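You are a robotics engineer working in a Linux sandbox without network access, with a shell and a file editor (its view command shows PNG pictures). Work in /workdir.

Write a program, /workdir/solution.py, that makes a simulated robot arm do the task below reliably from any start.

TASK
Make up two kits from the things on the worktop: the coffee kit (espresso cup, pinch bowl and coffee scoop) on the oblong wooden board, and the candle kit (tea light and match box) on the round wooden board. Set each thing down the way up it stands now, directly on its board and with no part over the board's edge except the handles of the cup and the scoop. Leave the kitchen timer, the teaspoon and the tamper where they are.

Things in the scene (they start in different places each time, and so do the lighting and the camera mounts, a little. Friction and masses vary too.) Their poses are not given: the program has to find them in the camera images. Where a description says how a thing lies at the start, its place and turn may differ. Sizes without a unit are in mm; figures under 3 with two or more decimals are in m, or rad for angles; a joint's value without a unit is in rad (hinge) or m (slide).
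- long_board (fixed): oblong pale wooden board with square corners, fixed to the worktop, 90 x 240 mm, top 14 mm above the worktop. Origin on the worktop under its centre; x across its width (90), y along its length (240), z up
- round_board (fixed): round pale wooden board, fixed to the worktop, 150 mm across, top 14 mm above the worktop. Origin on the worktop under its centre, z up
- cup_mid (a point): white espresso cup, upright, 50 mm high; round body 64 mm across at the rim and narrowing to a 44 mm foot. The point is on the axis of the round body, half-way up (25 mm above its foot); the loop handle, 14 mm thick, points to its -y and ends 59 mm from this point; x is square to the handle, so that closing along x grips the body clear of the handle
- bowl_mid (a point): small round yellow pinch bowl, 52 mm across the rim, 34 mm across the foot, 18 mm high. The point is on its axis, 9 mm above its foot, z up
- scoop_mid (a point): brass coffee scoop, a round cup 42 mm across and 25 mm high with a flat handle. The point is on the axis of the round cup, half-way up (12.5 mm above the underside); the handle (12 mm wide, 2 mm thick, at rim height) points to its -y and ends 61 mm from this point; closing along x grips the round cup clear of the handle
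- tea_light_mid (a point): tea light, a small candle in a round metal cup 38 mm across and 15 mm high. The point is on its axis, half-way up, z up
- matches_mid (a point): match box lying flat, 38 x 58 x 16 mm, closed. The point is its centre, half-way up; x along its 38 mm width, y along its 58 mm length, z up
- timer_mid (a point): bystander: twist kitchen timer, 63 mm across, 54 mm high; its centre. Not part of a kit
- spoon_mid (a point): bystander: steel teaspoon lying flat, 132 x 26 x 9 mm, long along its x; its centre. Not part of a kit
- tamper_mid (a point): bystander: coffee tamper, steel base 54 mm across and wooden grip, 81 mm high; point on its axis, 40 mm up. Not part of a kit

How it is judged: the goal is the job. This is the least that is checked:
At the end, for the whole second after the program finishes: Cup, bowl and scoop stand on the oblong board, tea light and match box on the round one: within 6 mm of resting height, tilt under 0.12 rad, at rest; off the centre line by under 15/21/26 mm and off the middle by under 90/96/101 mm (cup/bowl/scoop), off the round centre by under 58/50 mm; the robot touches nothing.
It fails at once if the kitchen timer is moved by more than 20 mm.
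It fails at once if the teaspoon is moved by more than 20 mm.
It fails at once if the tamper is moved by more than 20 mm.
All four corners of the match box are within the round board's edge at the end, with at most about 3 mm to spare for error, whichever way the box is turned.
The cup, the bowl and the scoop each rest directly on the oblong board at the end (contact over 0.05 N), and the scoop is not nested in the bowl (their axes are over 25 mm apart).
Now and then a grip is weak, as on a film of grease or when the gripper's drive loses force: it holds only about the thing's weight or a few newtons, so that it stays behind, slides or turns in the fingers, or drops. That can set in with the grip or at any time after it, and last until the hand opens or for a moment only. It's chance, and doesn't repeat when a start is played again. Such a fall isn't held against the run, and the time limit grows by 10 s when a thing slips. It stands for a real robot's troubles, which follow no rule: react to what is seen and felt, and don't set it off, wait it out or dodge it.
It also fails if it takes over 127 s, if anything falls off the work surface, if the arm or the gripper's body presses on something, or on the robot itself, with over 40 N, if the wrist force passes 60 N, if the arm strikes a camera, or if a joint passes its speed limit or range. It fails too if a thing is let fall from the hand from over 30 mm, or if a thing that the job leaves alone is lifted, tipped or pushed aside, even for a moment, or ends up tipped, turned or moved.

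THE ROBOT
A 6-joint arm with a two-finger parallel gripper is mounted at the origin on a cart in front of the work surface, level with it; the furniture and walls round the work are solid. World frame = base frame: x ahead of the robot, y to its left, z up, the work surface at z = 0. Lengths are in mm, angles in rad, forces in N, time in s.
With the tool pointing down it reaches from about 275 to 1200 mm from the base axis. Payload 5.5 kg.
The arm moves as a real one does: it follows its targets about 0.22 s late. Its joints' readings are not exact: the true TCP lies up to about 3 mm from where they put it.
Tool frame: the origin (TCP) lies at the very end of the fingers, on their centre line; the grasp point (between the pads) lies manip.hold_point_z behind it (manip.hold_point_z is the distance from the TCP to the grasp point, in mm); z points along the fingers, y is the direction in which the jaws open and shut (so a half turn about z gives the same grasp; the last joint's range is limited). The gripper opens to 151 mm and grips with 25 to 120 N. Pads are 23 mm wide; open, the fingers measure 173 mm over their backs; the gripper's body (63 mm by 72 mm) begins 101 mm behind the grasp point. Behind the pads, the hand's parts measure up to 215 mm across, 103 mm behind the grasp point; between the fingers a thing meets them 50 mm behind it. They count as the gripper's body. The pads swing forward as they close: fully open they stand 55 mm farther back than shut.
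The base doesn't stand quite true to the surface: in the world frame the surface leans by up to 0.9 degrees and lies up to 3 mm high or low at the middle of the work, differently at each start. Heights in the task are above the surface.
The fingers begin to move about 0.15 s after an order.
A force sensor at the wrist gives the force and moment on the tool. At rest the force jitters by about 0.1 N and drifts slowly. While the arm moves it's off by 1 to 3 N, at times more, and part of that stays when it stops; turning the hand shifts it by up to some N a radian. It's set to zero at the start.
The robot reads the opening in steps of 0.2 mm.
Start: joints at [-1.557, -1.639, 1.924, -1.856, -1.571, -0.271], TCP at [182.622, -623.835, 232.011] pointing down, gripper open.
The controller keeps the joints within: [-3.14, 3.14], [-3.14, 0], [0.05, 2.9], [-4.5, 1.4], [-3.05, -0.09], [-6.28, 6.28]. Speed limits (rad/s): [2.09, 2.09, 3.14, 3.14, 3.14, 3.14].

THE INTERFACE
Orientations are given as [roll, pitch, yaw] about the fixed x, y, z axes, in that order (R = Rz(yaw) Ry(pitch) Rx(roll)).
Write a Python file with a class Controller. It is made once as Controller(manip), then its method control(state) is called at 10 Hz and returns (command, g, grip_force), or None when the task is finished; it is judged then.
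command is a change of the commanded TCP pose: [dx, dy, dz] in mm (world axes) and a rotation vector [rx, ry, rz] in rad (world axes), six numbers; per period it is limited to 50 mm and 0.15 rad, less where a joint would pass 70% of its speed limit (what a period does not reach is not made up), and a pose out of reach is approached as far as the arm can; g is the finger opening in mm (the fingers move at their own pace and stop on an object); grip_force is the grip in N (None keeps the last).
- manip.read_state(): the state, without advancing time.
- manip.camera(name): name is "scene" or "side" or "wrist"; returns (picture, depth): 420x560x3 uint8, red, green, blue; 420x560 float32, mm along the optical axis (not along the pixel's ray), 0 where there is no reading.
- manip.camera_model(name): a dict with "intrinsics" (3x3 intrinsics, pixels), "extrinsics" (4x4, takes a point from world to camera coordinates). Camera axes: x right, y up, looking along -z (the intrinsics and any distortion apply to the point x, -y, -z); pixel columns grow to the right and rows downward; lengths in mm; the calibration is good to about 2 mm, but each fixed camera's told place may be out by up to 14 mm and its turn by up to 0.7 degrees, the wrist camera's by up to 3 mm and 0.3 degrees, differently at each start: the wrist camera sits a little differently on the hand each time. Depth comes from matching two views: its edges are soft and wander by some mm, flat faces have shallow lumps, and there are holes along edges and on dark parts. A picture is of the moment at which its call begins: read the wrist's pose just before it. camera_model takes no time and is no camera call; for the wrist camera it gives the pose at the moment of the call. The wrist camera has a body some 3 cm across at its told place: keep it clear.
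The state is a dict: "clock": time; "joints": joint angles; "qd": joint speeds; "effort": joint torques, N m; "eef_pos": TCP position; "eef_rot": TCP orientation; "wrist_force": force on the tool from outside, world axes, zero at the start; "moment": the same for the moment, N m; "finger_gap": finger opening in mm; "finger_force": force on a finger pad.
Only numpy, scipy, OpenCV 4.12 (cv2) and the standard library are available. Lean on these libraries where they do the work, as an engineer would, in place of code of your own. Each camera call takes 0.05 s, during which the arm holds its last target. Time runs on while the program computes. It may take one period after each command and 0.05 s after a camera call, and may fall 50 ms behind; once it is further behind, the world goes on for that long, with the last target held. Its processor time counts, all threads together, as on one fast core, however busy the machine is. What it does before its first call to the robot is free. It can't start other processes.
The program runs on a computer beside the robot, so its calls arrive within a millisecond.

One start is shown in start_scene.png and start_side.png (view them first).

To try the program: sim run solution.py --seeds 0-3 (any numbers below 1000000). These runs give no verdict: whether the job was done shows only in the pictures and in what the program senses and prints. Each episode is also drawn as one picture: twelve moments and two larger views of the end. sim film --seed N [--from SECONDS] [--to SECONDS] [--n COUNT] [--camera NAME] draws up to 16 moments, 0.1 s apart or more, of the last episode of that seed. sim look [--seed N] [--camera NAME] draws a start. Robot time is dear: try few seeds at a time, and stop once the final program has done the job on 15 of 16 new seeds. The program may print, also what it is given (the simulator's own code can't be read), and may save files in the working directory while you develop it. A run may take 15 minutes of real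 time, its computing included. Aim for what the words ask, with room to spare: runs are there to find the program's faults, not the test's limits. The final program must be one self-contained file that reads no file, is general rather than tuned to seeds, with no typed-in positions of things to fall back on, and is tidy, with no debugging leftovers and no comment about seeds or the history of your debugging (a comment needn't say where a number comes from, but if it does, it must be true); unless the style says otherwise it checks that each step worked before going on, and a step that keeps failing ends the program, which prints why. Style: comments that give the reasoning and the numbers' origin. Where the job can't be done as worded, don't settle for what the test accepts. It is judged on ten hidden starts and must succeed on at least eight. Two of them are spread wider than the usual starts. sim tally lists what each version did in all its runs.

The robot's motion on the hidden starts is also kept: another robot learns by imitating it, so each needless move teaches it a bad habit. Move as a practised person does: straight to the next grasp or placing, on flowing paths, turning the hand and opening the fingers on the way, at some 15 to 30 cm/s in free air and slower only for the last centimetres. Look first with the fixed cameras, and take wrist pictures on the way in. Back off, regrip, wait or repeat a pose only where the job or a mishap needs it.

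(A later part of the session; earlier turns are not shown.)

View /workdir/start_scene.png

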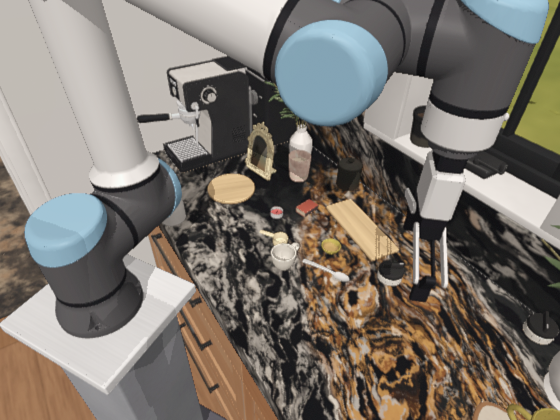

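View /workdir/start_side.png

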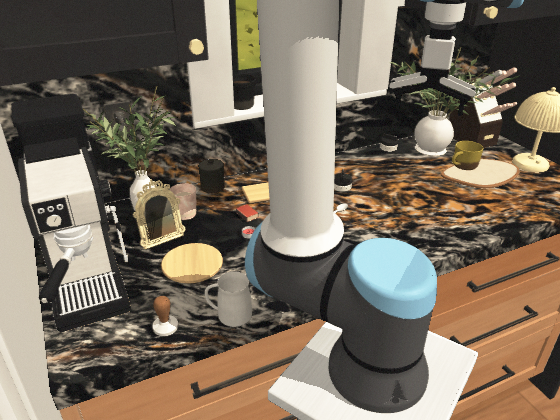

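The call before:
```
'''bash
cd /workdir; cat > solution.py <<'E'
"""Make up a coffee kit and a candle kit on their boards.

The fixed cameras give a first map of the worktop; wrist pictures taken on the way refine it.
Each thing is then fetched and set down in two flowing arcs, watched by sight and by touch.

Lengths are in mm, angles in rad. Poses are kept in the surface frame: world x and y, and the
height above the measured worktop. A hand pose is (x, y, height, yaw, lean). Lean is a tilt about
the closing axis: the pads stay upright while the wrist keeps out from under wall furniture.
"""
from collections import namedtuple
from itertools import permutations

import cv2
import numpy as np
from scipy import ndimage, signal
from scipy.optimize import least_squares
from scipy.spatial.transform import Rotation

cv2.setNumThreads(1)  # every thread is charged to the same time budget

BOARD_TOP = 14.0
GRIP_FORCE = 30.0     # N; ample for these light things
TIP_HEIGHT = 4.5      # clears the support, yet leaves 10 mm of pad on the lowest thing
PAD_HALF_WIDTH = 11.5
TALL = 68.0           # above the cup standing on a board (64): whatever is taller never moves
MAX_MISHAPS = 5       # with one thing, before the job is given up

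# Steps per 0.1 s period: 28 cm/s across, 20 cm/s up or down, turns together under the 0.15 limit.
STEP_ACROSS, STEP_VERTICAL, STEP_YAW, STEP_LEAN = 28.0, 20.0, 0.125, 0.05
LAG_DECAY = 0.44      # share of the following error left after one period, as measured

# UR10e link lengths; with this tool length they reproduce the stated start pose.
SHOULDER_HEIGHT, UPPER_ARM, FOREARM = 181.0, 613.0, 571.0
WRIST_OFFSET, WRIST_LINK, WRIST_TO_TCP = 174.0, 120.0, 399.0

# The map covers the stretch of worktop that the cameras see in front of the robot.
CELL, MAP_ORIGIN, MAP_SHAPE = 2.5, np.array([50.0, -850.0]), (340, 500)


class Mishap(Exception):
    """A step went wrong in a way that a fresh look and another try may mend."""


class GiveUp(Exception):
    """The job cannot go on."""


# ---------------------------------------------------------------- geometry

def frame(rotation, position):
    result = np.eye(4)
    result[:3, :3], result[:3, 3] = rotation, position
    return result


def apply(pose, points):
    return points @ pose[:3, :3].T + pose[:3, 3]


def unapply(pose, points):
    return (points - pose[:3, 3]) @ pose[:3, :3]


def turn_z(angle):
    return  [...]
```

        if thing.is_box:      # flat on two faces
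            awkward += 100 * (skew.max(1) < min(0.99, skew.max() - 0.01)) + widths / 100
        if thing.has_handle:  # up to 30 degrees off square the pads stay well clear of the handle
            awkward += 100 * (skew[:, 1] > 0.55) + 1.5 * skew[:, 1] ** 2
        grasps = grasp_pose(thing, pose, yaws, leans[:, None], widths, self.lift)
        take = self._cost(grasps, widths) + awkward + 2 * abs(leans[:, None])

        # A tilted thing is stood up by changing the lean between taking it and putting it down.
        righting = -np.arctan2(forward @ pose[:3, 2], pose[2, 2])
        end_lean = np.rint((leans[:, None] + righting - leans[0]) / (leans[1] - leans[0]))
        reachable = np.clip(end_lean, 0, len(leans) - 1).astype(int)
        take += 2 * (end_lean - reachable) ** 2 + abs(leans[reachable])
        count = len(turns)
        end_yaw = (np.arange(count)[:, None] + np.arange(count) - count // 2) % count
        layouts, totals = world.open_layouts(thing), []
        sizes = np.unique(np.round(widths[awkward < 100] / 5)) * 5
        for layout in layouts:
            spot = thing.board.spot(layout, thing)
            total = np.full((len(leans), count, count), 1000.0)
            for size in sizes:
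                puts = grasp_pose(thing, frame(np.eye(3), spot), yaws, leans[:, None], size)
                put = self._cost(puts, size)[reachable[..., None], end_yaw]
                total = np.where((abs(widths - size) <= 2.5)[:, None], put, total)
            wound = abs(yaws[:, None] + turns - base_angle(np.r_[spot, 0, 0])[0]) > 5.6
            totals.append(total + take[..., None] + self._crowding(world, layout) + 100 * wound
                          + 0.5 * abs(turns) + length(spot - pose[:3, 3]) / 300)
        totals = np.array(totals)

        for _ in range(8):
            index = which, lean, yaw, turn = np.unravel_index(totals.argmin(), totals.shape)
            if totals[index] >= 100:
                return
            self.yaw, self.lean, self.width = yaws[yaw], leans[lean], widths[yaw]
            self.layout, self.turn, self.cost = layouts[which], turns[turn], totals[index]
            self.end_lean = leans[reachable[lean, yaw]]
            grasp = self.grasp()
            hold = np.linalg.inv(hand_frame(grasp)) @ pose
            put = self.put(hold, grasp[3] + self.turn)
            if Arc(self.space, grasp, put, self.width, apply(hold, thing.samples[:60])).safe:
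                self.workable = True
                return
            totals[which, lean, max(yaw - 1, 0):yaw + 2] = np.inf

    def _crowding(self, world, layout):
        """For each turn on the way, how tightly the thing itself would then stand."""
        thing, board = self.thing, self.thing.board
        level = Rotation.align_vectors([[0, 0, 1]], [thing.pose[:3, 2]])[0].as_matrix()
        turns = turn_z(self.TURNS) @ level @ thing.pose[:3, :3]
        points = thing.samples @ np.swapaxes(turns, 1, 2) + board.spot(layout, thing)
        points[..., 2] = points[..., 2].clip(BOARD_TOP + TIP_HEIGHT)
        room = self.space.room(points, 0)
        for other in world.fellows(thing):
            if not world.in_place(other):
                apart = length(points[..., :2] - board.spot(layout, other)[:2]).min(1)
                room = np.minimum(room, apart - other.radius)
        return 2 * shortfall(room, 22) + 100 * (room < 4)

    def grasp(self):
        """The grasp for the thing's latest pose."""
        thing = self.thing
        turned_by = wrap(self._heading() - self.heading) if thing.has_handle or thing.is_box else 0
        if thing.is_box:
            turned_by = wrap(2 * turned_by) / 2
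        return grasp_pose(thing, thing.pose, self.yaw + turned_by, self.lean, self.width, self.lift)

    def put(self, hold, yaw):
        """The hand pose that stands the thing on its spot, given its pose in the hand."""
        hand = np.array([0, 0, 0, yaw, self.end_lean])
        held = hand_frame(hand) @ hold
        middle = apply(held, np.array([0, 0, self.thing.height / 2]))
        lowest = apply(held, self.thing.body)[:, 2].min()
        hand[:3] = self.thing.board.spot(self.layout, self.thing) - [*middle[:2], lowest]
        return hand

    def room(self, hand):
        return self.space.room(*hand_discs(hand, self.width))

    def opening(self, hand, most):
        """An opening that shares the free room between the thing and its neighbours."""
        return self.width + 2 * np.clip(self.room(hand) / 2, 3.5, most)


# ---------------------------------------------------------------- the job

class Controller:
    """The steps are generators that set the hand's target and yield once per control period."""

    def __init__(self, manip):
        self.manip, self.world = manip, World()
        self.steps = self.job()
        self.state = None
        self.hand = self.gap = None  # the targets
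        self.sent = None             # the world pose that the commands so far add up to
        self.plane = None            # follows the measured worktop gently
        self.shot = None             # wrist picture waiting for the next period's computing time
        self.shot_at = 0.0
        self.held = self.hold = self.held_gap = None  # thing in hand, its pose there, the gap
        self.space = None

    def control(self, state):
        self.state = state
        try:
            next(self.steps)
        except StopIteration:
            return None
        except GiveUp as reason:
            print(f"Stopped: {reason}")
            return None
        self.plane += 0.5 * (self.world.plane - self.plane)
        target = hand_frame(above(self.hand, plane_height(self.plane, self.hand)))
        shift = target[:3, 3] - self.sent[:3, 3]
        turn = Rotation.from_matrix(target[:3, :3] @ self.sent[:3, :3].T).as_rotvec()
        shift *= 45 / max(length(shift), 45)  # inside the limits, so that no command is cut short
        turn *= 0.145 / max(length(turn), 0.145)
        self.sent = frame(Rotation.from_rotvec(turn).as_matrix() @ self.sent[:3, :3],
                          self.sent[:3, 3] + shift)
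        return np.r_[shift, turn], float(self.gap), GRIP_FORCE

    def job(self):
        world = self.world
        self.sent = View.tool_frame(self.state)
        self.hand = np.r_[self.state["eef_pos"], self.state["eef_rot"][2], 0]
        self.gap = self.state["finger_gap"]
        world.survey(*map(self.shoot, ("scene", "side", "wrist")), self.hand)
        self.plane = world.plane.copy()
        self.hand = self.actual()
        while True:
            waiting = [thing for thing in world.things if not world.in_place(thing)]
            unchecked = [thing for thing in world.things if not thing.confirmed]
            if waiting:
                yield from self.move_one(waiting)
            elif unchecked:
                yield from self.inspect(unchecked[0])
            else:
                print(f"Both kits are made up and checked after {self.state['clock']:.1f} s.")
                return

    def move_one(self, waiting):
        plan = self.next_plan([thing for thing in waiting if thing.pose is not None])
        yield from self.await_opening()
        if plan is None:
            thing = min(waiting, key=lambda thing: (thing.pose is not None, thing.mishaps))
            self.note(thing, "not found" if thing.pose is None else "no room to take or place it")
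            yield from self.seek(thing)
            return
        try:
            if (yield from self.reach(plan)):
                yield from self.grip(plan)
                yield from self.carry(plan)
                yield from self.release(plan)
        except Mishap as mishap:
            self.note(plan.thing, mishap)
            yield from self.seek(plan.thing)

    def note(self, thing, trouble):
        thing.mishaps += 1
        print(f"{self.state['clock']:.1f} s, {thing.name}: {trouble}")
        if thing.mishaps > MAX_MISHAPS:
            raise GiveUp(f"the {thing.name} keeps failing ({trouble})")

    def next_plan(self, things):
        """Begin the shortest round of all things, unless its first is still hemmed in."""
        def empty_travel(order):
            stops = [self.hand[:2]] + [thing.board.place[:2] for thing in order]
            return sum(length(thing.pose[:2, 3] - stop) for thing, stop in zip(order, stops))

        tight = []
        rounds = sorted(permutations(things), key=empty_travel) if things else []
        for thing in dict.fromkeys(order[0] for order in rounds):
            plan = Plan(self.world, thing, self.hand)
            if plan.workable:
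                if plan.room(plan.grasp()) > 11:
                    return plan
                tight.append(plan)
        return min(tight, key=lambda plan: plan.cost, default=None)

    # ---- senses

    def actual(self):
        """The hand pose that the joints report."""
        position, (_, lean, yaw) = self.state["eef_pos"], self.state["eef_rot"]
        return above(np.r_[position, self.hand[3] + wrap(yaw - self.hand[3]), lean],
                     -plane_height(self.plane, position))

    def shoot(self, name):
        state, model = self.manip.read_state(), self.manip.camera_model(name)
        return Shot(name, *self.manip.camera(name), model, state)

    def glance(self, wanted):
        """Work through the last wrist picture, or take one; tell whether there is news."""
        if self.shot is not None:
            view, self.shot = self.world.view(self.shot, self.hand), None
            if self.held is None:
                self.world.absorb(view)
            else:
                self.check_hold(view)
                self.world.absorb(view, self.held, apply(view.tool @ self.hold, self.held.samples))
            return True
        if not wanted and self.state["clock"] > self.shot_at + 0.6:
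            model = self.manip.camera_model("wrist")
            wanted = any(self.world.in_sight(thing, model, self.state)
                         for thing in self.world.things
                         if thing.pose is not None and not thing.confirmed)
        if wanted:
            self.shot, self.shot_at = self.shoot("wrist"), self.state["clock"]
        return False

    def check_hold(self, view):
        """See how the thing sits in the fingers now; it may have slid or turned."""
        thing, expected = self.held, view.tool @ self.hold
        points, _ = self.world.standing_out(view, thing, expected[:3, 3])
        pose = thing.fit(expected, points, view.noise, free=False)
        best = thing.agreement(pose, view)[1]
        pivot = apply(expected, np.array([0, 0, thing.grip_height]))
        for angle in (0, 0.5, -0.5, 1.0, -1.0):
            turn = Rotation.from_rotvec(angle * view.tool[:3, 1]).as_matrix()
            loose = thing.fit(frame(turn, pivot - turn @ pivot) @ expected, points, view.noise, True)
            borne = thing.agreement(loose, view)[1]
            shifted = abs(apply(loose, thing.samples) - apply(pose, thing.samples))[:, 2].max()
            if borne > best - 0.02 and shifted > 3:  # less than that is the fit's own scatter
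                pose, best = loose, borne
            if best > 0.8:
                break
        if best > 0.65:
            self.hold = np.linalg.inv(view.tool) @ pose

    # ---- motion

    def fly(self, arc, steer=None, tolerance=3.0, force_limit=15.0):
        """Follow an arc to its end, or until the hand meets something; tell whether it did.

        Each period steer(tick, sink_tick) gives the latest goal, and whether to go on down to it.
        """
        tick, sink_tick, waited = 0, -arc.sink_at, 0
        goal, correction = arc.goal, np.zeros(5)
        forces = [self.state["wrist_force"]]
        while True:
            may_sink = True
            if steer:
                goal, may_sink = steer(tick, sink_tick)
            if goal is None:
                return False
            # The sensor wanders with the motion, so compare with what it read a moment ago.
            self.free_force = np.median(forces[-6:], axis=0)
            push = self.state["wrist_force"] - self.free_force
            forces.append(self.state["wrist_force"])
            if (sink_tick > 1 and push[2] > force_limit) or (tick > 5 and length(push) > 25):
                self.hand = self.actual()
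                return True
            bound = np.array([10, 10, 10, 0.08, 0.05])
            correction += np.clip(0.7 * (goal - arc.goal - correction), -bound, bound)
            self.hand = arc.pose(tick, sink_tick) + correction
            if sink_tick >= len(arc.sink) and tick >= arc.cross_at + len(arc.cross):
                if length((self.actual() - goal) * [1, 1, 1, 50, 50]) < tolerance:
                    self.hand = goal.copy()
                    return False
                waited += 1
                if waited > 30:
                    raise GiveUp("the arm does not reach its target")
                if waited % 8 == 0:  # at rest but off target: a command was cut short
                    self.sent = View.tool_frame(self.state)
            yield
            tick += 1
            sink_tick += may_sink or sink_tick < -1

    def await_opening(self):
        """Keep still until the fingers have let go."""
        for _ in range(15):
            if self.manip.read_state()["finger_gap"] > self.gap - 4:
                return
            yield
        raise GiveUp("the fingers do not open")

    def reach(self, plan):
        """Bring the open fingers round a thing. False if the pictures call for a new plan."""
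        thing, goal = plan.thing, plan.grasp()
        opening = plan.opening(goal, 10)
        arc = Arc(Space(self.world), self.hand, goal, max(opening, min(self.gap, 85)),
                  least_height=goal[2] + thing.height + 25)
        if not arc.safe:
            raise Mishap("no clear way to it")
        # From the start pose the hand may come most of the way down before the thing is confirmed.
        depth = (arc.cruise - goal[2]) * (1 - arc.sink)
        gate = int(np.sum(depth > thing.height + 25)) - 1
        crossed = arc.cross_at + len(arc.cross)
        stale, last_look = False, False

        def steer(tick, sink_tick):
            nonlocal goal, opening, stale, last_look
            if tick >= arc.cross_at + 1:  # the fingers are clear of the last thing by now
                self.gap = opening
            leaving = tick == arc.cross_at + 3 and arc.cruise > arc.start[2] + 10
            arriving = tick >= crossed - 1 and not (last_look and thing.confirmed)
            last_look |= arriving and self.shot is None
            if self.glance(leaving or arriving) and not stale:
                stale = thing.pose is None or self.world.in_place(thing)
                if not stale:
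                    fresh = plan.grasp()
                    plan.space = Space(self.world, without=thing)
                    stale = (length((fresh - arc.goal) * [1, 1, 2, 60, 0]) > 35
                             or plan.room(fresh) < 3
                             or plan.space.arm_room(above(fresh, 60.0)) < 5)
                    if not stale:
                        goal, opening = fresh, plan.opening(fresh, 10)
            if tick > crossed + 8 and not thing.confirmed:
                raise Mishap("not seen where it was expected")
            if stale and tick >= crossed:
                return None, False
            return goal, sink_tick < gate or (thing.confirmed and not stale)

        if (yield from self.fly(arc, steer, tolerance=4.0)):
            raise Mishap("the fingers met something on the way")
        if stale:
            self.note(thing, "a closer look calls for another grasp")
        return not stale

    def grip(self, plan):
        thing = plan.thing
        self.gap, self.shot = 0.0, None
        before = opened = self.state["finger_gap"]
        for _ in range(15):
            yield
            gap = self.state["finger_gap"]
            firm = self.state["finger_force"] > 0.6 * GRIP_FORCE and abs(gap - plan.width) < 4
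            if firm or gap < plan.width - 10 or (gap < opened - 2 and abs(gap - before) < 0.3):
                break
            before = gap
        if abs(gap - plan.width) > 7:
            self.gap = opened
            raise Mishap(f"the fingers closed to {gap:.0f} mm, not {plan.width:.0f}")
        self.held, self.held_gap = thing, gap
        self.hold = np.linalg.inv(hand_frame(self.actual())) @ thing.pose
        self.hold[1, 3] -= apply(self.hold, np.array([0, 0, thing.grip_height]))[1]  # centred
        self.world.low[thing.footprint(8)] = 0
        thing.lose(thing.pose[:3, 3])

    def feel_hold(self, plan):
        """The fingers close further only if the thing has left them."""
        if self.state["finger_gap"] > self.held_gap - 9:
            self.held.last_place = (hand_frame(self.actual()) @ self.hold)[:2, 3]
            return
        self.held, self.shot, self.gap = None, None, max(self.state["finger_gap"] - 15, 0)
        raise Mishap("it slipped from the fingers")

    def carry(self, plan):
        """Take the held thing to its spot and lower it until the board bears it."""
        yaw = self.hand[3] + plan.turn
        goal = plan.put(self.hold, yaw)
        arc = Arc(plan.space, self.hand, goal, plan.width,
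                  apply(self.hold, plan.thing.samples[:60]), goal[2] + 20)
        crossed = arc.cross_at + len(arc.cross)
        looks = [arc.cross_at + 3, crossed - 2]

        def steer(tick, sink_tick):
            nonlocal goal
            self.feel_hold(plan)
            due = bool(looks) and tick >= looks[0] and self.shot is None
            if due:
                looks.pop(0)
            if self.glance(due):
                self.right(plan, yaw)
                goal = plan.put(self.hold, yaw)
            return above(goal, 0.5), True

        touched = yield from self.fly(arc, steer, tolerance=2.5, force_limit=5.0)
        for _ in range(25):  # creep at 8 mm/s: the arm's lag then adds only a few newtons
            if touched:
                return
            self.hand = above(self.hand, -0.8)
            yield
            self.feel_hold(plan)
            touched = self.state["wrist_force"][2] - self.free_force[2] > 2.5
            # A slippery grip passes on no force, so also stop once the thing must be down.
            touched |= self.actual()[2] < goal[2] - 2.5

    def right(self, plan, yaw):
        """Lean the hand, as far as there is room, to stand up a thing that has turned in it."""
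        upright = np.arctan2(-self.hold[0, 2], -self.hold[2, 2])
        planned = plan.end_lean
        if abs(upright - planned) < 0.1:
            return
        for plan.end_lean in np.linspace(np.clip(upright, -0.7, 0.7), planned, 6):
            put = plan.put(self.hold, yaw)
            if plan.room(above(put, 4.0)) > 4 and plan.space.arm_room(above(put, 60.0)) > 15:
                return

    def release(self, plan):
        here = self.actual()
        self.hand[2] = here[2]  # stop pressing
        pose = hand_frame(here) @ self.hold
        middle = apply(pose, np.array([0, 0, plan.thing.height / 2]))
        plan.thing.pose = frame(turn_z(heading_of(pose)), [*middle[:2], self.world.support(middle)])
        self.gap, self.held, self.shot = plan.opening(above(here, 3.0), 7), None, None
        yield

    def hover(self, place, height):
        """Go where the wrist camera has a clear view of a place, just ahead of the fingers."""
        space, yaw = Space(self.world), self.hand[3]
        spot = place - 45 * np.array([np.cos(yaw), np.sin(yaw)])
        shifts = np.mgrid[-200:201:20, -200:201:20].reshape(2, -1).T
        goals = np.array([[*(spot + shift), height, yaw, lean] for shift in shifts
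                          for lean in (np.clip(self.hand[4], -0.3, 0.3), 0)])
        free = (space.arm_room(goals) > 20) & (space.room(*hand_discs(goals, 85)) > 12)
        goals = goals[free]
        for goal in goals[np.argsort(length(goals[:, :2] - spot), kind="stable")][:60:3]:
            arc = Arc(space, self.hand, goal, 85)
            if arc.safe:
                break
        else:
            raise GiveUp("there is no clear way to a place to look from")
        if self.hand[2] < 40:  # what lies between the fingers is not known: go straight up first
            arc.cross_at = max(arc.cross_at, 3)

        def steer(tick, _):
            if tick > arc.cross_at:
                self.gap = 85.0
            return goal, True

        yield from self.await_opening()
        if (yield from self.fly(arc, steer, tolerance=12.0)):
            raise GiveUp("the hand met something on its way to look")

    def seek(self, thing):
        """Find a thing anew: from above where it last was, else with the fixed cameras."""
        world = self.world
        if thing.pose is not None:
            thing.lose(thing.pose[:3, 3])
        between = np.mean([board.place[:2] for board in world.boards], axis=0)
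        place = between if thing.last_place is None else thing.last_place
        for height in (80.0, 130.0, 200.0):
            yield from self.hover(place, height)
            view, self.shot = world.view(self.shoot("wrist"), self.hand), None
            world.absorb(view)
            if thing.pose is not None or world.search(thing, view, fallen=True):
                return
            for name in ("scene", "side"):
                if world.search(thing, world.view(self.shoot(name), self.actual())):
                    thing.lose(thing.pose[:3, 3])
                    place = thing.last_place
                    break
        thing.last_place = None

    def inspect(self, thing):
        """Withdraw from a thing just set down, or go back to one, and see that it stands well."""
        yield from self.await_opening()
        if length(thing.pose[:3, 3] - self.hand[:3]) < 35:
            goal = above(self.hand, 55.0)
            yield from self.fly(Arc(Space(self.world, thing), self.hand, goal, self.gap),
                                tolerance=8.0)
        else:
            self.note(thing, "not yet seen on its board")
            yield from self.hover(thing.pose[:2, 3], 70.0 + 20 * thing.mishaps)
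        self.world.absorb(self.world.view(self.shoot("wrist"), self.hand))
E
cat > off.py <<'E'
import sys,time,pickle,numpy as np,cv2
from solution import *
import solution as S, copy
np.set_printoptions(precision=2,suppress=True,linewidth=200)
COL=[(255,255,0),(0,255,0),(255,0,255),(255,0,0),(0,0,255)]
def draw(w,v,sc=2):
    a=cv2.resize(v.picture[...,::-1],None,fx=sc,fy=sc)
    for t,c in zip(w.things,COL):
        if t.pose is None: continue
        p=t.surface[t.surface[:,2]>t.height-3.5][:120]
        (r,cc),_,ins=v.project(apply(t.pose,p))
        for y,x in zip(r[ins],cc[ins]): a[int(y*sc+sc/2),int(x*sc+sc/2)]=c
    for b in w.boards:
        g=w.ground[abs(b.outside(w.ground))<.6];(r,cc),_,ins=v.project(np.c_[g,np.full(len(g),14)])
        for y,x in zip(r[ins],cc[ins]): a[int(y*sc+sc/2),int(x*sc+sc/2)]=(255,0,0)
    return a
if __name__=='__main__':
  w0=World();out=[]
  for s in range(24):
    pics,_=pickle.load(open(f'data/probe{s}.pkl','rb'));sh=[Shot(*p) for p in pics]
    w=copy.deepcopy(w0);st=sh[0].state;hand=np.r_[st['eef_pos'],st['eef_rot'][2],0]
    t=time.process_time();w.survey(*sh[:3],hand);t1=time.process_time()-t
    v=w.view(sh[0],hand)
    print(s,'t',round(t1,2),[apply(w.corrections[n],np.array([450,-250,0]))-[450,-250,0] for n in('scene','side')],[None if t.pose is None else np.array(t.agreement(t.pose,v)) for t in w.things])
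    out.append(draw(w,v)[320:600,360:840])
    for i in (3,4,5,8):
        if i>=len(sh):break
        old=[t.pose for t in w.things];ob=[b.place for b in w.boards]
        t=time.process_time();v=w.view(sh[i],hand);w.absorb(v);t1=time.process_time()-t
        print('   ',i,round(t1,3),[b.place-o for b,o in zip(w.boards,ob)])
        for t,o in zip(w.things,old):
            if t.pose is None or o is None: print('        ',t.name,'NONE',o is None,t.pose is None)
            elif t.agreement(t.pose,v)[0]>.4: print('        ',t.name,t.confirmed,t.pose[:3,3]-o[:3,3],round(wrap(heading_of(t.pose)-heading_of(o)),2),round(tilt_of(t.pose),2),np.array(t.agreement(t.pose,v)))
  cv2.imwrite('b.png',np.vstack([np.hstack(out[i:i+4]) for i in range(0,24,4)]))
E
OMP_NUM_THREADS=1 python3 off.py | sed 's/array//g'
```

View /workdir/b.png

```text
0 t 0.58 [([11.03,  3.53, -1.01]), ([11.1 , -9.69, 22.39])] [([0.95, 0.78]), ([1.  , 0.94]), ([1.  , 0.91]), ([1.  , 0.87]), ([0.94, 0.62])]
    3 0.16 [([-1.35,  1.23,  0.  ]), ([-5.09,  2.61, -0.  ])]
         cup True [-3.21  0.2  -0.  ] -0.03 0.0 [0.96 0.79]
         match box True [-7.31  1.81  0.  ] 0.01 0.0 [0.99 0.96]
         tea light True [-6.21  3.76  0.  ] 0.19 0.0 [0.99 0.92]
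         bowl False [0. 0. 0.] 0.0 0.0 [0.55 0.4 ]
         scoop True [-5.43  0.86  0.  ] -0.07 0.0 [0.99 0.86]
    4 0.06 [([-0.35,  0.3 ,  0.  ]), ([-0.  ,  0.01, -0.  ])]
         cup True [0. 0. 0.] 0.0 0.0 [0.94 0.8 ]
         match box True [0.01 0.   0.  ] 0.01 0.0 [0.99 0.97]
         tea light True [0. 0. 0.] 0.0 0.0 [1.  0.9]
         bowl True [-6.64  1.37  0.  ] 0.01 0.0 [0.63 0.94]
         scoop True [0. 0. 0.] 0.0 0.0 [0.99 0.88]
    5 0.061 [([-1.06,  1.16,  0.  ]), ([-1.27,  0.45, -0.  ])]
         cup True [0. 0. 0.] 0.0 0.0 [0.66 0.61]
         match box True [0. 0. 0.] 0.0 0.0 [1.   0.93]
         bowl True [-1.58  0.94  0.  ] 0.07 0.0 [0.79 0.94]
         scoop True [0. 0. 0.] 0.0 0.0 [0.98 0.81]
    8 0.054 [([-0.03,  0.11, -0.  ]), ([0.03, 0.  , 0.  ])]
         match box True [0. 0. 0.] 0.0 0.0 [0.41 0.99]
         tea light True [0. 0. 0.] 0.0 0.0 [1.   0.97]
         bowl True [ 0.51 -1.01  0.  ] -0.03 0.0 [0.83 0.99]
         scoop True [0. 0. 0.] 0.0 0.0 [0.98 0.85]
1 t 0.5 [([-1.05, -4.14,  7.06]), ([ 7.38,  8.16, 11.39])] [([0.93, 0.84]), ([1. , 0.9]), ([1. , 0.9]), ([0.98, 0.86]), ([0.85, 0.76])]
    3 0.091 [([-3.99,  2.75,  0.02]), ([-1.  ,  0.61,  0.  ])]
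         cup True [-1.26  1.81  0.  ] 3.13 0.0 [0.98 0.83]
         match box False [0. 0. 0.] 0.0 0.0 [0.68 0.61]
         tea light True [-3.97 -1.37  0.  ] 0.09 0.0 [0.99 0.93]
         bowl True [-4.83 -0.25  0.  ] 0.02 0.0 [1.   0.95]
         scoop False [0. 0. 0.] 0.0 0.0 [0.9  0.33]
    4 0.065 [([-0.2 ,  0.13,  0.  ]), ([-0.41,  0.04,  0.  ])]
         cup True [0. 0. 0.] 0.0 0.0 [0.99 0.82]
         match box True [-7.41  2.04 -0.  ] -0.06 0.0 [0.73 0.92]
         tea light True [0. 0. 0.] 0.0 0.0 [0.99 0.92]
         bowl True [-0.74  0.54  0.  ] 0.06 0.0 [0.99 0.97]
         scoop True [-5.43  1.81 -0.  ] -0.12 0.0 [0.83 0.72]
    5 0.091 [([-0.56,  1.08, -0.  ]), ([-0.74,  0.92,  0.  ])]
         cup True [-4.19  5.07 -0.27] 0.03 0.03 [0.97 0.94]
         match box True [-1.17  0.99  0.  ] -0.04 0.0 [0.8  0.96]
         tea light True [0. 0. 0.] 0.0 0.0 [1.   0.86]
         bowl True [0. 0. 0.] 0.0 0.0 [0.99 0.9 ]
         scoop True [-2.12  1.11  0.  ] -0.1 0.0 [0.97 0.87]
    8 0.029 [([ 0.01,  0.1 , -0.  ]), ([0., 0., 0.])]
         cup True [0. 0. 0.] 0.0 0.03 [0.42 0.91]
         match box True [ 0.34 -1.35  0.  ] 0.01 0.0 [0.82 0.98]
         tea light True [0. 0. 0.] 0.0 0.0 [1.   0.91]
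         bowl True [0. 0. 0.] 0.0 0.0 [1.   0.93]
2 t 0.38 [([ 11.22, -16.35,   4.72]), ([ -7.01, -24.27,   3.88])] [([0.94, 0.81]), ([1.  , 0.88]), ([0.98, 0.78]), ([0.99, 0.76]), ([0.98, 0.67])]
    3 0.055 [([-1.16,  1.3 ,  0.01]), ([-6.28,  1.6 ,  0.  ])]
         cup True [-2.07  2.57  0.  ] 0.53 0.0 [0.98 0.94]
         match box False [0. 0. 0.] 0.0 0.0 [0.67 0.7 ]
         tea light True [-7.23  2.26  0.  ] 0.22 0.0 [0.99 0.88]
         bowl True [-7.93 -2.1   0.  ] 0.06 0.0 [0.97 0.95]
         scoop False [0. 0. 0.] 0.0 0.0 [0.61 0.26]
    4 0.034 [([-0.37,  0.35, -0.  ]), ([-0.02,  0.33,  0.  ])]
         cup True [0. 0. 0.] 0.0 0.0 [0.97 0.94]
         match box True [-5.15  0.38  0.  ] -0.08 0.0 [0.82 0.96]
         tea light True [0. 0. 0.] 0.0 0.0 [1.  0.9]
         bowl True [0. 0. 0.] 0.0 0.0 [0.92 0.91]
         scoop False [0. 0. 0.] 0.0 0.0 [0.59 0.33]
    5 0.045 [([-0.78,  0.83,  0.  ]), ([-0.73,  0.57,  0.  ])]
         cup True [0. 0. 0.] 0.0 0.0 [0.98 0.89]
         match box True [0. 0. 0.] 0.0 0.0 [0.61 1.  ]
         tea light True [0. 0. 0.] 0.0 0.0 [0.97 0.78]
         bowl True [0. 0. 0.] 0.0 0.0 [0.96 0.79]
         scoop True [-5.76  3.06  0.  ] -0.09 0.0 [0.63 0.82]
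    8 0.029 [([-0.53,  0.55,  0.  ]), ([-0.33,  0.11,  0.  ])]
         cup True [0. 0. 0.] 0.0 0.0 [0.72 0.88]
         match box True [0. 0. 0.] 0.0 0.0 [0.99 0.95]
         tea light True [0. 0. 0.] 0.0 0.0 [1.  0.8]
         bowl True [0. 0. 0.] 0.0 0.0 [0.95 0.79]
3 t 0.37 [([ 7.91, -7.29,  4.78]), ([ 5.32, -1.42, -7.01])] [([0.9 , 0.78]), ([1.  , 0.92]), ([0.98, 0.73]), ([1.  , 0.82]), ([0.99, 0.73])]
    3 0.069 [([-4.26,  2.43, -0.01]), ([-1.06,  0.34,  0.  ])]
         cup True [-2.    0.56  0.  ] 0.75 0.0 [0.94 0.94]
         tea light True [-0.74  3.06  0.  ] 0.02 0.0 [0.99 0.95]
         bowl True [-6.65 -0.18  0.  ] -0.03 0.0 [0.97 0.92]
         scoop True [-1.74  2.36 -0.  ] -0.02 0.0 [0.98 0.79]
    4 0.035 [([-0.36,  0.19,  0.  ]), ([-0.5 ,  0.36,  0.  ])]
         cup True [0.02 0.38 0.  ] -0.02 0.0 [0.97 0.93]
         tea light True [0. 0. 0.] 0.0 0.0 [1.   0.94]
         bowl True [0. 0. 0.] 0.0 0.0 [1.   0.89]
         scoop True [0. 0. 0.] 0.0 0.0 [0.98 0.77]
    5 0.032 [([-0.64,  0.78, -0.  ]), ([-0.73,  0.68, -0.  ])]
         cup True [0. 0. 0.] 0.0 0.0 [0.99 0.91]
         match box True [-5.43  3.84  0.  ] 0.03 0.0 [0.99 0.97]
         tea light True [0. 0. 0.] 0.0 0.0 [1.   0.78]
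         bowl True [0. 0. 0.] 0.0 0.0 [0.97 0.85]
         scoop True [0. 0. 0.] 0.0 0.0 [0.98 0.89]
    8 0.035 [([0., 0., 0.]), ([-0.16,  0.22, -0.  ])]
         cup True [0. 0. 0.] 0.0 0.0 [0.98 0.94]
         match box True [0.44 0.23 0.  ] -0.02 0.0 [0.96 0.97]
         tea light True [0. 0. 0.] 0.0 0.0 [1.  0.9]
         bowl True [-1.7   0.53  0.  ] 0.01 0.0 [0.99 0.97]
4 t 0.37 [([15.27, -5.5 , -0.44]), ([ 1.73,  3.6 , 20.63])] [([0.96, 0.84]), ([1. , 0.9]), ([1.  , 0.92]), ([0.98, 0.81]), ([0.99, 0.75])]
    3 0.075 [([-1.2 ,  1.16,  0.01]), ([-5.24,  3.94,  0.  ])]
         cup True [-1.92 -0.26  0.  ] 0.07 0.0 [0.97 0.95]
         match box True [-4.68  0.66  0.  ] -0.07 0.0 [1.   0.99]
         tea light True [-4.18  4.38  0.  ] 0.03 0.0 [1.   0.92]
         bowl True [-2.64  0.35  0.  ] 0.05 0.0 [0.98 0.91]
         scoop True [-2.09 -0.64  0.  ] 0.1 0.0 [0.82 0.84]
    4 0.027 [([-0.17,  0.39,  0.  ]), ([-0.43,  0.1 , -0.  ])]
         cup True [0. 0. 0.] 0.0 0.0 [0.98 0.94]
         match box True [0. 0. 0.] 0.0 0.0 [0.99 0.99]
         tea light True [0. 0. 0.] 0.0 0.0 [0.96 0.93]
         bowl True [0. 0. 0.] 0.0 0.0 [0.97 0.91]
         scoop True [0. 0. 0.] 0.0 0.0 [0.96 0.81]
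    5 0.037 [([-0.85,  0.86, -0.  ]), ([-0.72,  0.11, -0.  ])]
         cup True [-2.1   0.75  0.  ] 0.08 0.0 [0.97 0.96]
         match box True [0. 0. 0.] 0.0 0.0 [1.   0.93]
         tea light True [0. 0. 0.] 0.0 0.0 [0.99 0.89]
         bowl True [0. 0. 0.] 0.0 0.0 [0.98 0.92]
         scoop True [0. 0. 0.] 0.0 0.0 [0.47 0.73]
    8 0.032 [([-0.29,  0.27,  0.  ]), ([0., 0., 0.])]
         cup True [ 0.51 -0.4   0.  ] 0.01 0.0 [0.98 0.98]
         bowl True [0. 0. 0.] 0.0 0.0 [0.93 0.92]
         scoop True [0. 0. 0.] 0.0 0.0 [0.98 0.82]
5 t 0.38 [([ 6.8 , -5.38,  1.42]), ([ 4.21, -2.85,  5.45])] [([0.93, 0.82]), ([1.  , 0.78]), ([1.  , 0.85]), ([1.  , 0.84]), ([0.99, 0.72])]
    3 0.079 [([-3.3 ,  3.48,  0.01]), ([-0.95,  0.61,  0.  ])]
         cup True [-0.84  3.47  0.  ] 0.06 0.0 [0.94 0.94]
         match box True [-3.99  0.99  0.  ] -0.1 0.0 [0.95 0.89]
         tea light True [-1.57  1.72 -0.  ] 0.03 0.0 [0.94 0.94]
         bowl True [-4.79  4.1  -0.  ] -0.15 0.0 [0.99 0.94]
         scoop True [-0.04  1.76  0.  ] -0.02 0.0 [1.   0.84]
    4 0.034 [([-0.13,  0.77, -0.  ]), ([-0.56,  0.28,  0.  ])]
         cup True [0. 0. 0.] 0.0 0.0 [0.97 0.91]
         match box True [0. 0. 0.] 0.0 0.0 [1.  0.9]
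         tea light True [-0.36  0.57  0.  ] 0.01 0.0 [0.98 0.92]
         bowl True [0. 0. 0.] 0.0 0.0 [0.99 0.91]
         scoop True [0. 0. 0.] 0.0 0.0 [0.98 0.84]
    5 0.045 [([-1.03,  0.7 , -0.01]), ([-0.83,  0.6 , -0.  ])]
         cup True [-2.74  0.81 -0.  ] 0.02 0.0 [0.88 0.96]
         match box True [-2.42  0.99 -0.  ] 0.01 0.0 [1.   0.97]
         tea light True [0. 0. 0.] 0.0 0.0 [1.   0.96]
         bowl True [0. 0. 0.] 0.0 0.0 [0.54 0.99]
         scoop True [0. 0. 0.] 0.0 0.0 [0.99 0.78]
    8 0.035 [([-0.19,  0.06, -0.  ]), ([-0.83,  0.57,  0.  ])]
         cup True [0. 0. 0.] 0.0 0.0 [0.98 0.97]
         match box True [ 0.52 -0.46  0.  ] -0.0 0.0 [0.99 0.99]
         tea light True [0. 0. 0.] 0.0 0.0 [0.97 0.97]
         bowl True [0. 0. 0.] 0.0 0.0 [0.99 0.84]
         scoop True [0. 0. 0.] 0.0 0.0 [0.95 0.77]
6 t 0.36 [([  3.86, -11.06, -10.5 ]), ([ 5.58, -9.04, -6.09])] [([0.96, 0.82]), ([1.  , 0.88]), ([0.97, 0.95]), ([1.  , 0.73]), ([0.99, 0.69])]
7 t 0.35 [([ 8.33, -3.13,  9.69]), ([  0.82, -13.7 ,   1.31])] [([0.94, 0.83]), ([0.98, 0.84]), ([0.98, 0.92]), ([1.  , 0.76]), ([0.98, 0.78])]
8 t 0.38 [([-6.33,  1.89, -3.11]), ([14.48,  6.35, -9.38])] [([0.92, 0.85]), ([1.  , 0.93]), ([1.  , 0.71]), ([0.99, 0.8 ]), ([0.99, 0.7 ])]
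9 t 0.36 [([ 14.22, -10.58,  -9.4 ]), ([  3.75, -22.86,  19.25])] [([0.97, 0.76]), ([1.  , 0.95]), ([1.  , 0.83]), ([1. , 0.8]), ([1. , 0.7])]
10 t 0.36 [([ 4.72, -7.59, -9.83]), ([  6.18, -19.92,  10.81])] [([0.9 , 0.87]), ([1.  , 0.87]), ([1. , 0.8]), ([1.  , 0.68]), ([0.98, 0.6 ])]
11 t 0.35 [([16.49, -0.82,  5.28]), ([-12.32, -13.1 , -10.95])] [([0.92, 0.91]), ([1.  , 0.91]), ([0.99, 0.76]), ([1.  , 0.82]), ([0.99, 0.72])]
12 t 0.38 [([4.3 , 0.39, 5.8 ]), ([  1.34, -12.05,   0.8 ])] [([0.91, 0.85]), ([1.  , 0.92]), ([1.  , 0.92]), ([0.95, 0.82]), ([0.97, 0.76])]
13 t 0.4 [([10.86, -3.44, -6.33]), ([11.28, -2.42,  3.6 ])] [([0.95, 0.87]), ([1.  , 0.84]), ([1. , 0.9]), ([0.99, 0.8 ]), ([0.93, 0.75])]
14 t 0.35 [([ 11.74, -17.52,  -4.12]), ([-3.43, -7.86,  2.54])] [([0.93, 0.85]), ([1.  , 0.93]), ([0.98, 0.95]), ([0.96, 0.8 ]), ([0.94, 0.65])]
15 t 0.36 [([7.27, 5.41, 7.3 ]), ([12.66, -7.  , 11.3 ])] [([0.93, 0.8 ]), ([1.  , 0.83]), ([0.99, 0.91]), ([1.  , 0.83]), ([0.99, 0.7 ])]
16 t 0.37 [([ -2.62, -10.66,  12.81]), ([-3.34,  1.22, -5.92])] [([0.95, 0.88]), ([1.  , 0.94]), ([0.99, 0.92]), ([0.95, 0.78]), ([0.95, 0.76])]
17 t 0.38 [([  2.27, -16.  ,  -2.03]), ([11.96, -1.31, -5.76])] [([0.98, 0.86]), ([0.99, 0.92]), ([1.  , 0.87]), ([1.  , 0.82]), ([0.98, 0.57])]
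18 t 0.38 [([1.06, 0.78, 2.44]), ([  5.44, -14.29,  10.1 ])] [([0.94, 0.85]), ([1.  , 0.85]), ([0.98, 0.77]), ([1. , 0.7]), ([0.98, 0.68])]
19 t 0.39 [([ 20.6 , -15.49,   6.98]), ([ -8.63, -12.69,   1.47])] [([0.91, 0.81]), ([0.99, 0.92]), ([0.99, 0.83]), ([1.  , 0.83]), ([0.98, 0.79])]
20 t 0.37 [([ 3.26,  9.85, -4.09]), ([-5.16, -5.86, -3.41])] [([0.97, 0.81]), ([0.99, 0.93]), ([0.99, 0.91]), ([1.  , 0.87]), ([0.96, 0.66])]
21 t 0.37 [([  4.94,  -2.79, -19.08]), ([18.2 , -1.8 , 15.85])] [([0.97, 0.85]), ([1.  , 0.91]), ([1.  , 0.81]), ([1. , 0.8]), ([1.  , 0.66])]
22 t 0.35 [([15.61, -5.99, 13.3 ]), ([12.18, -7.32,  2.38])] [([0.92, 0.79]), ([0.99, 0.78]), ([1.  , 0.89]), ([1.  , 0.81]), ([0.97, 0.75])]
23 t 0.34 [([10.96, -2.03, -3.89]), ([ 5.17, -7.1 ,  6.67])] [([0.94, 0.82]), ([1.  , 0.86]), ([1.  , 0.81]), ([1.  , 0.86]), ([0.98, 0.58])]
```

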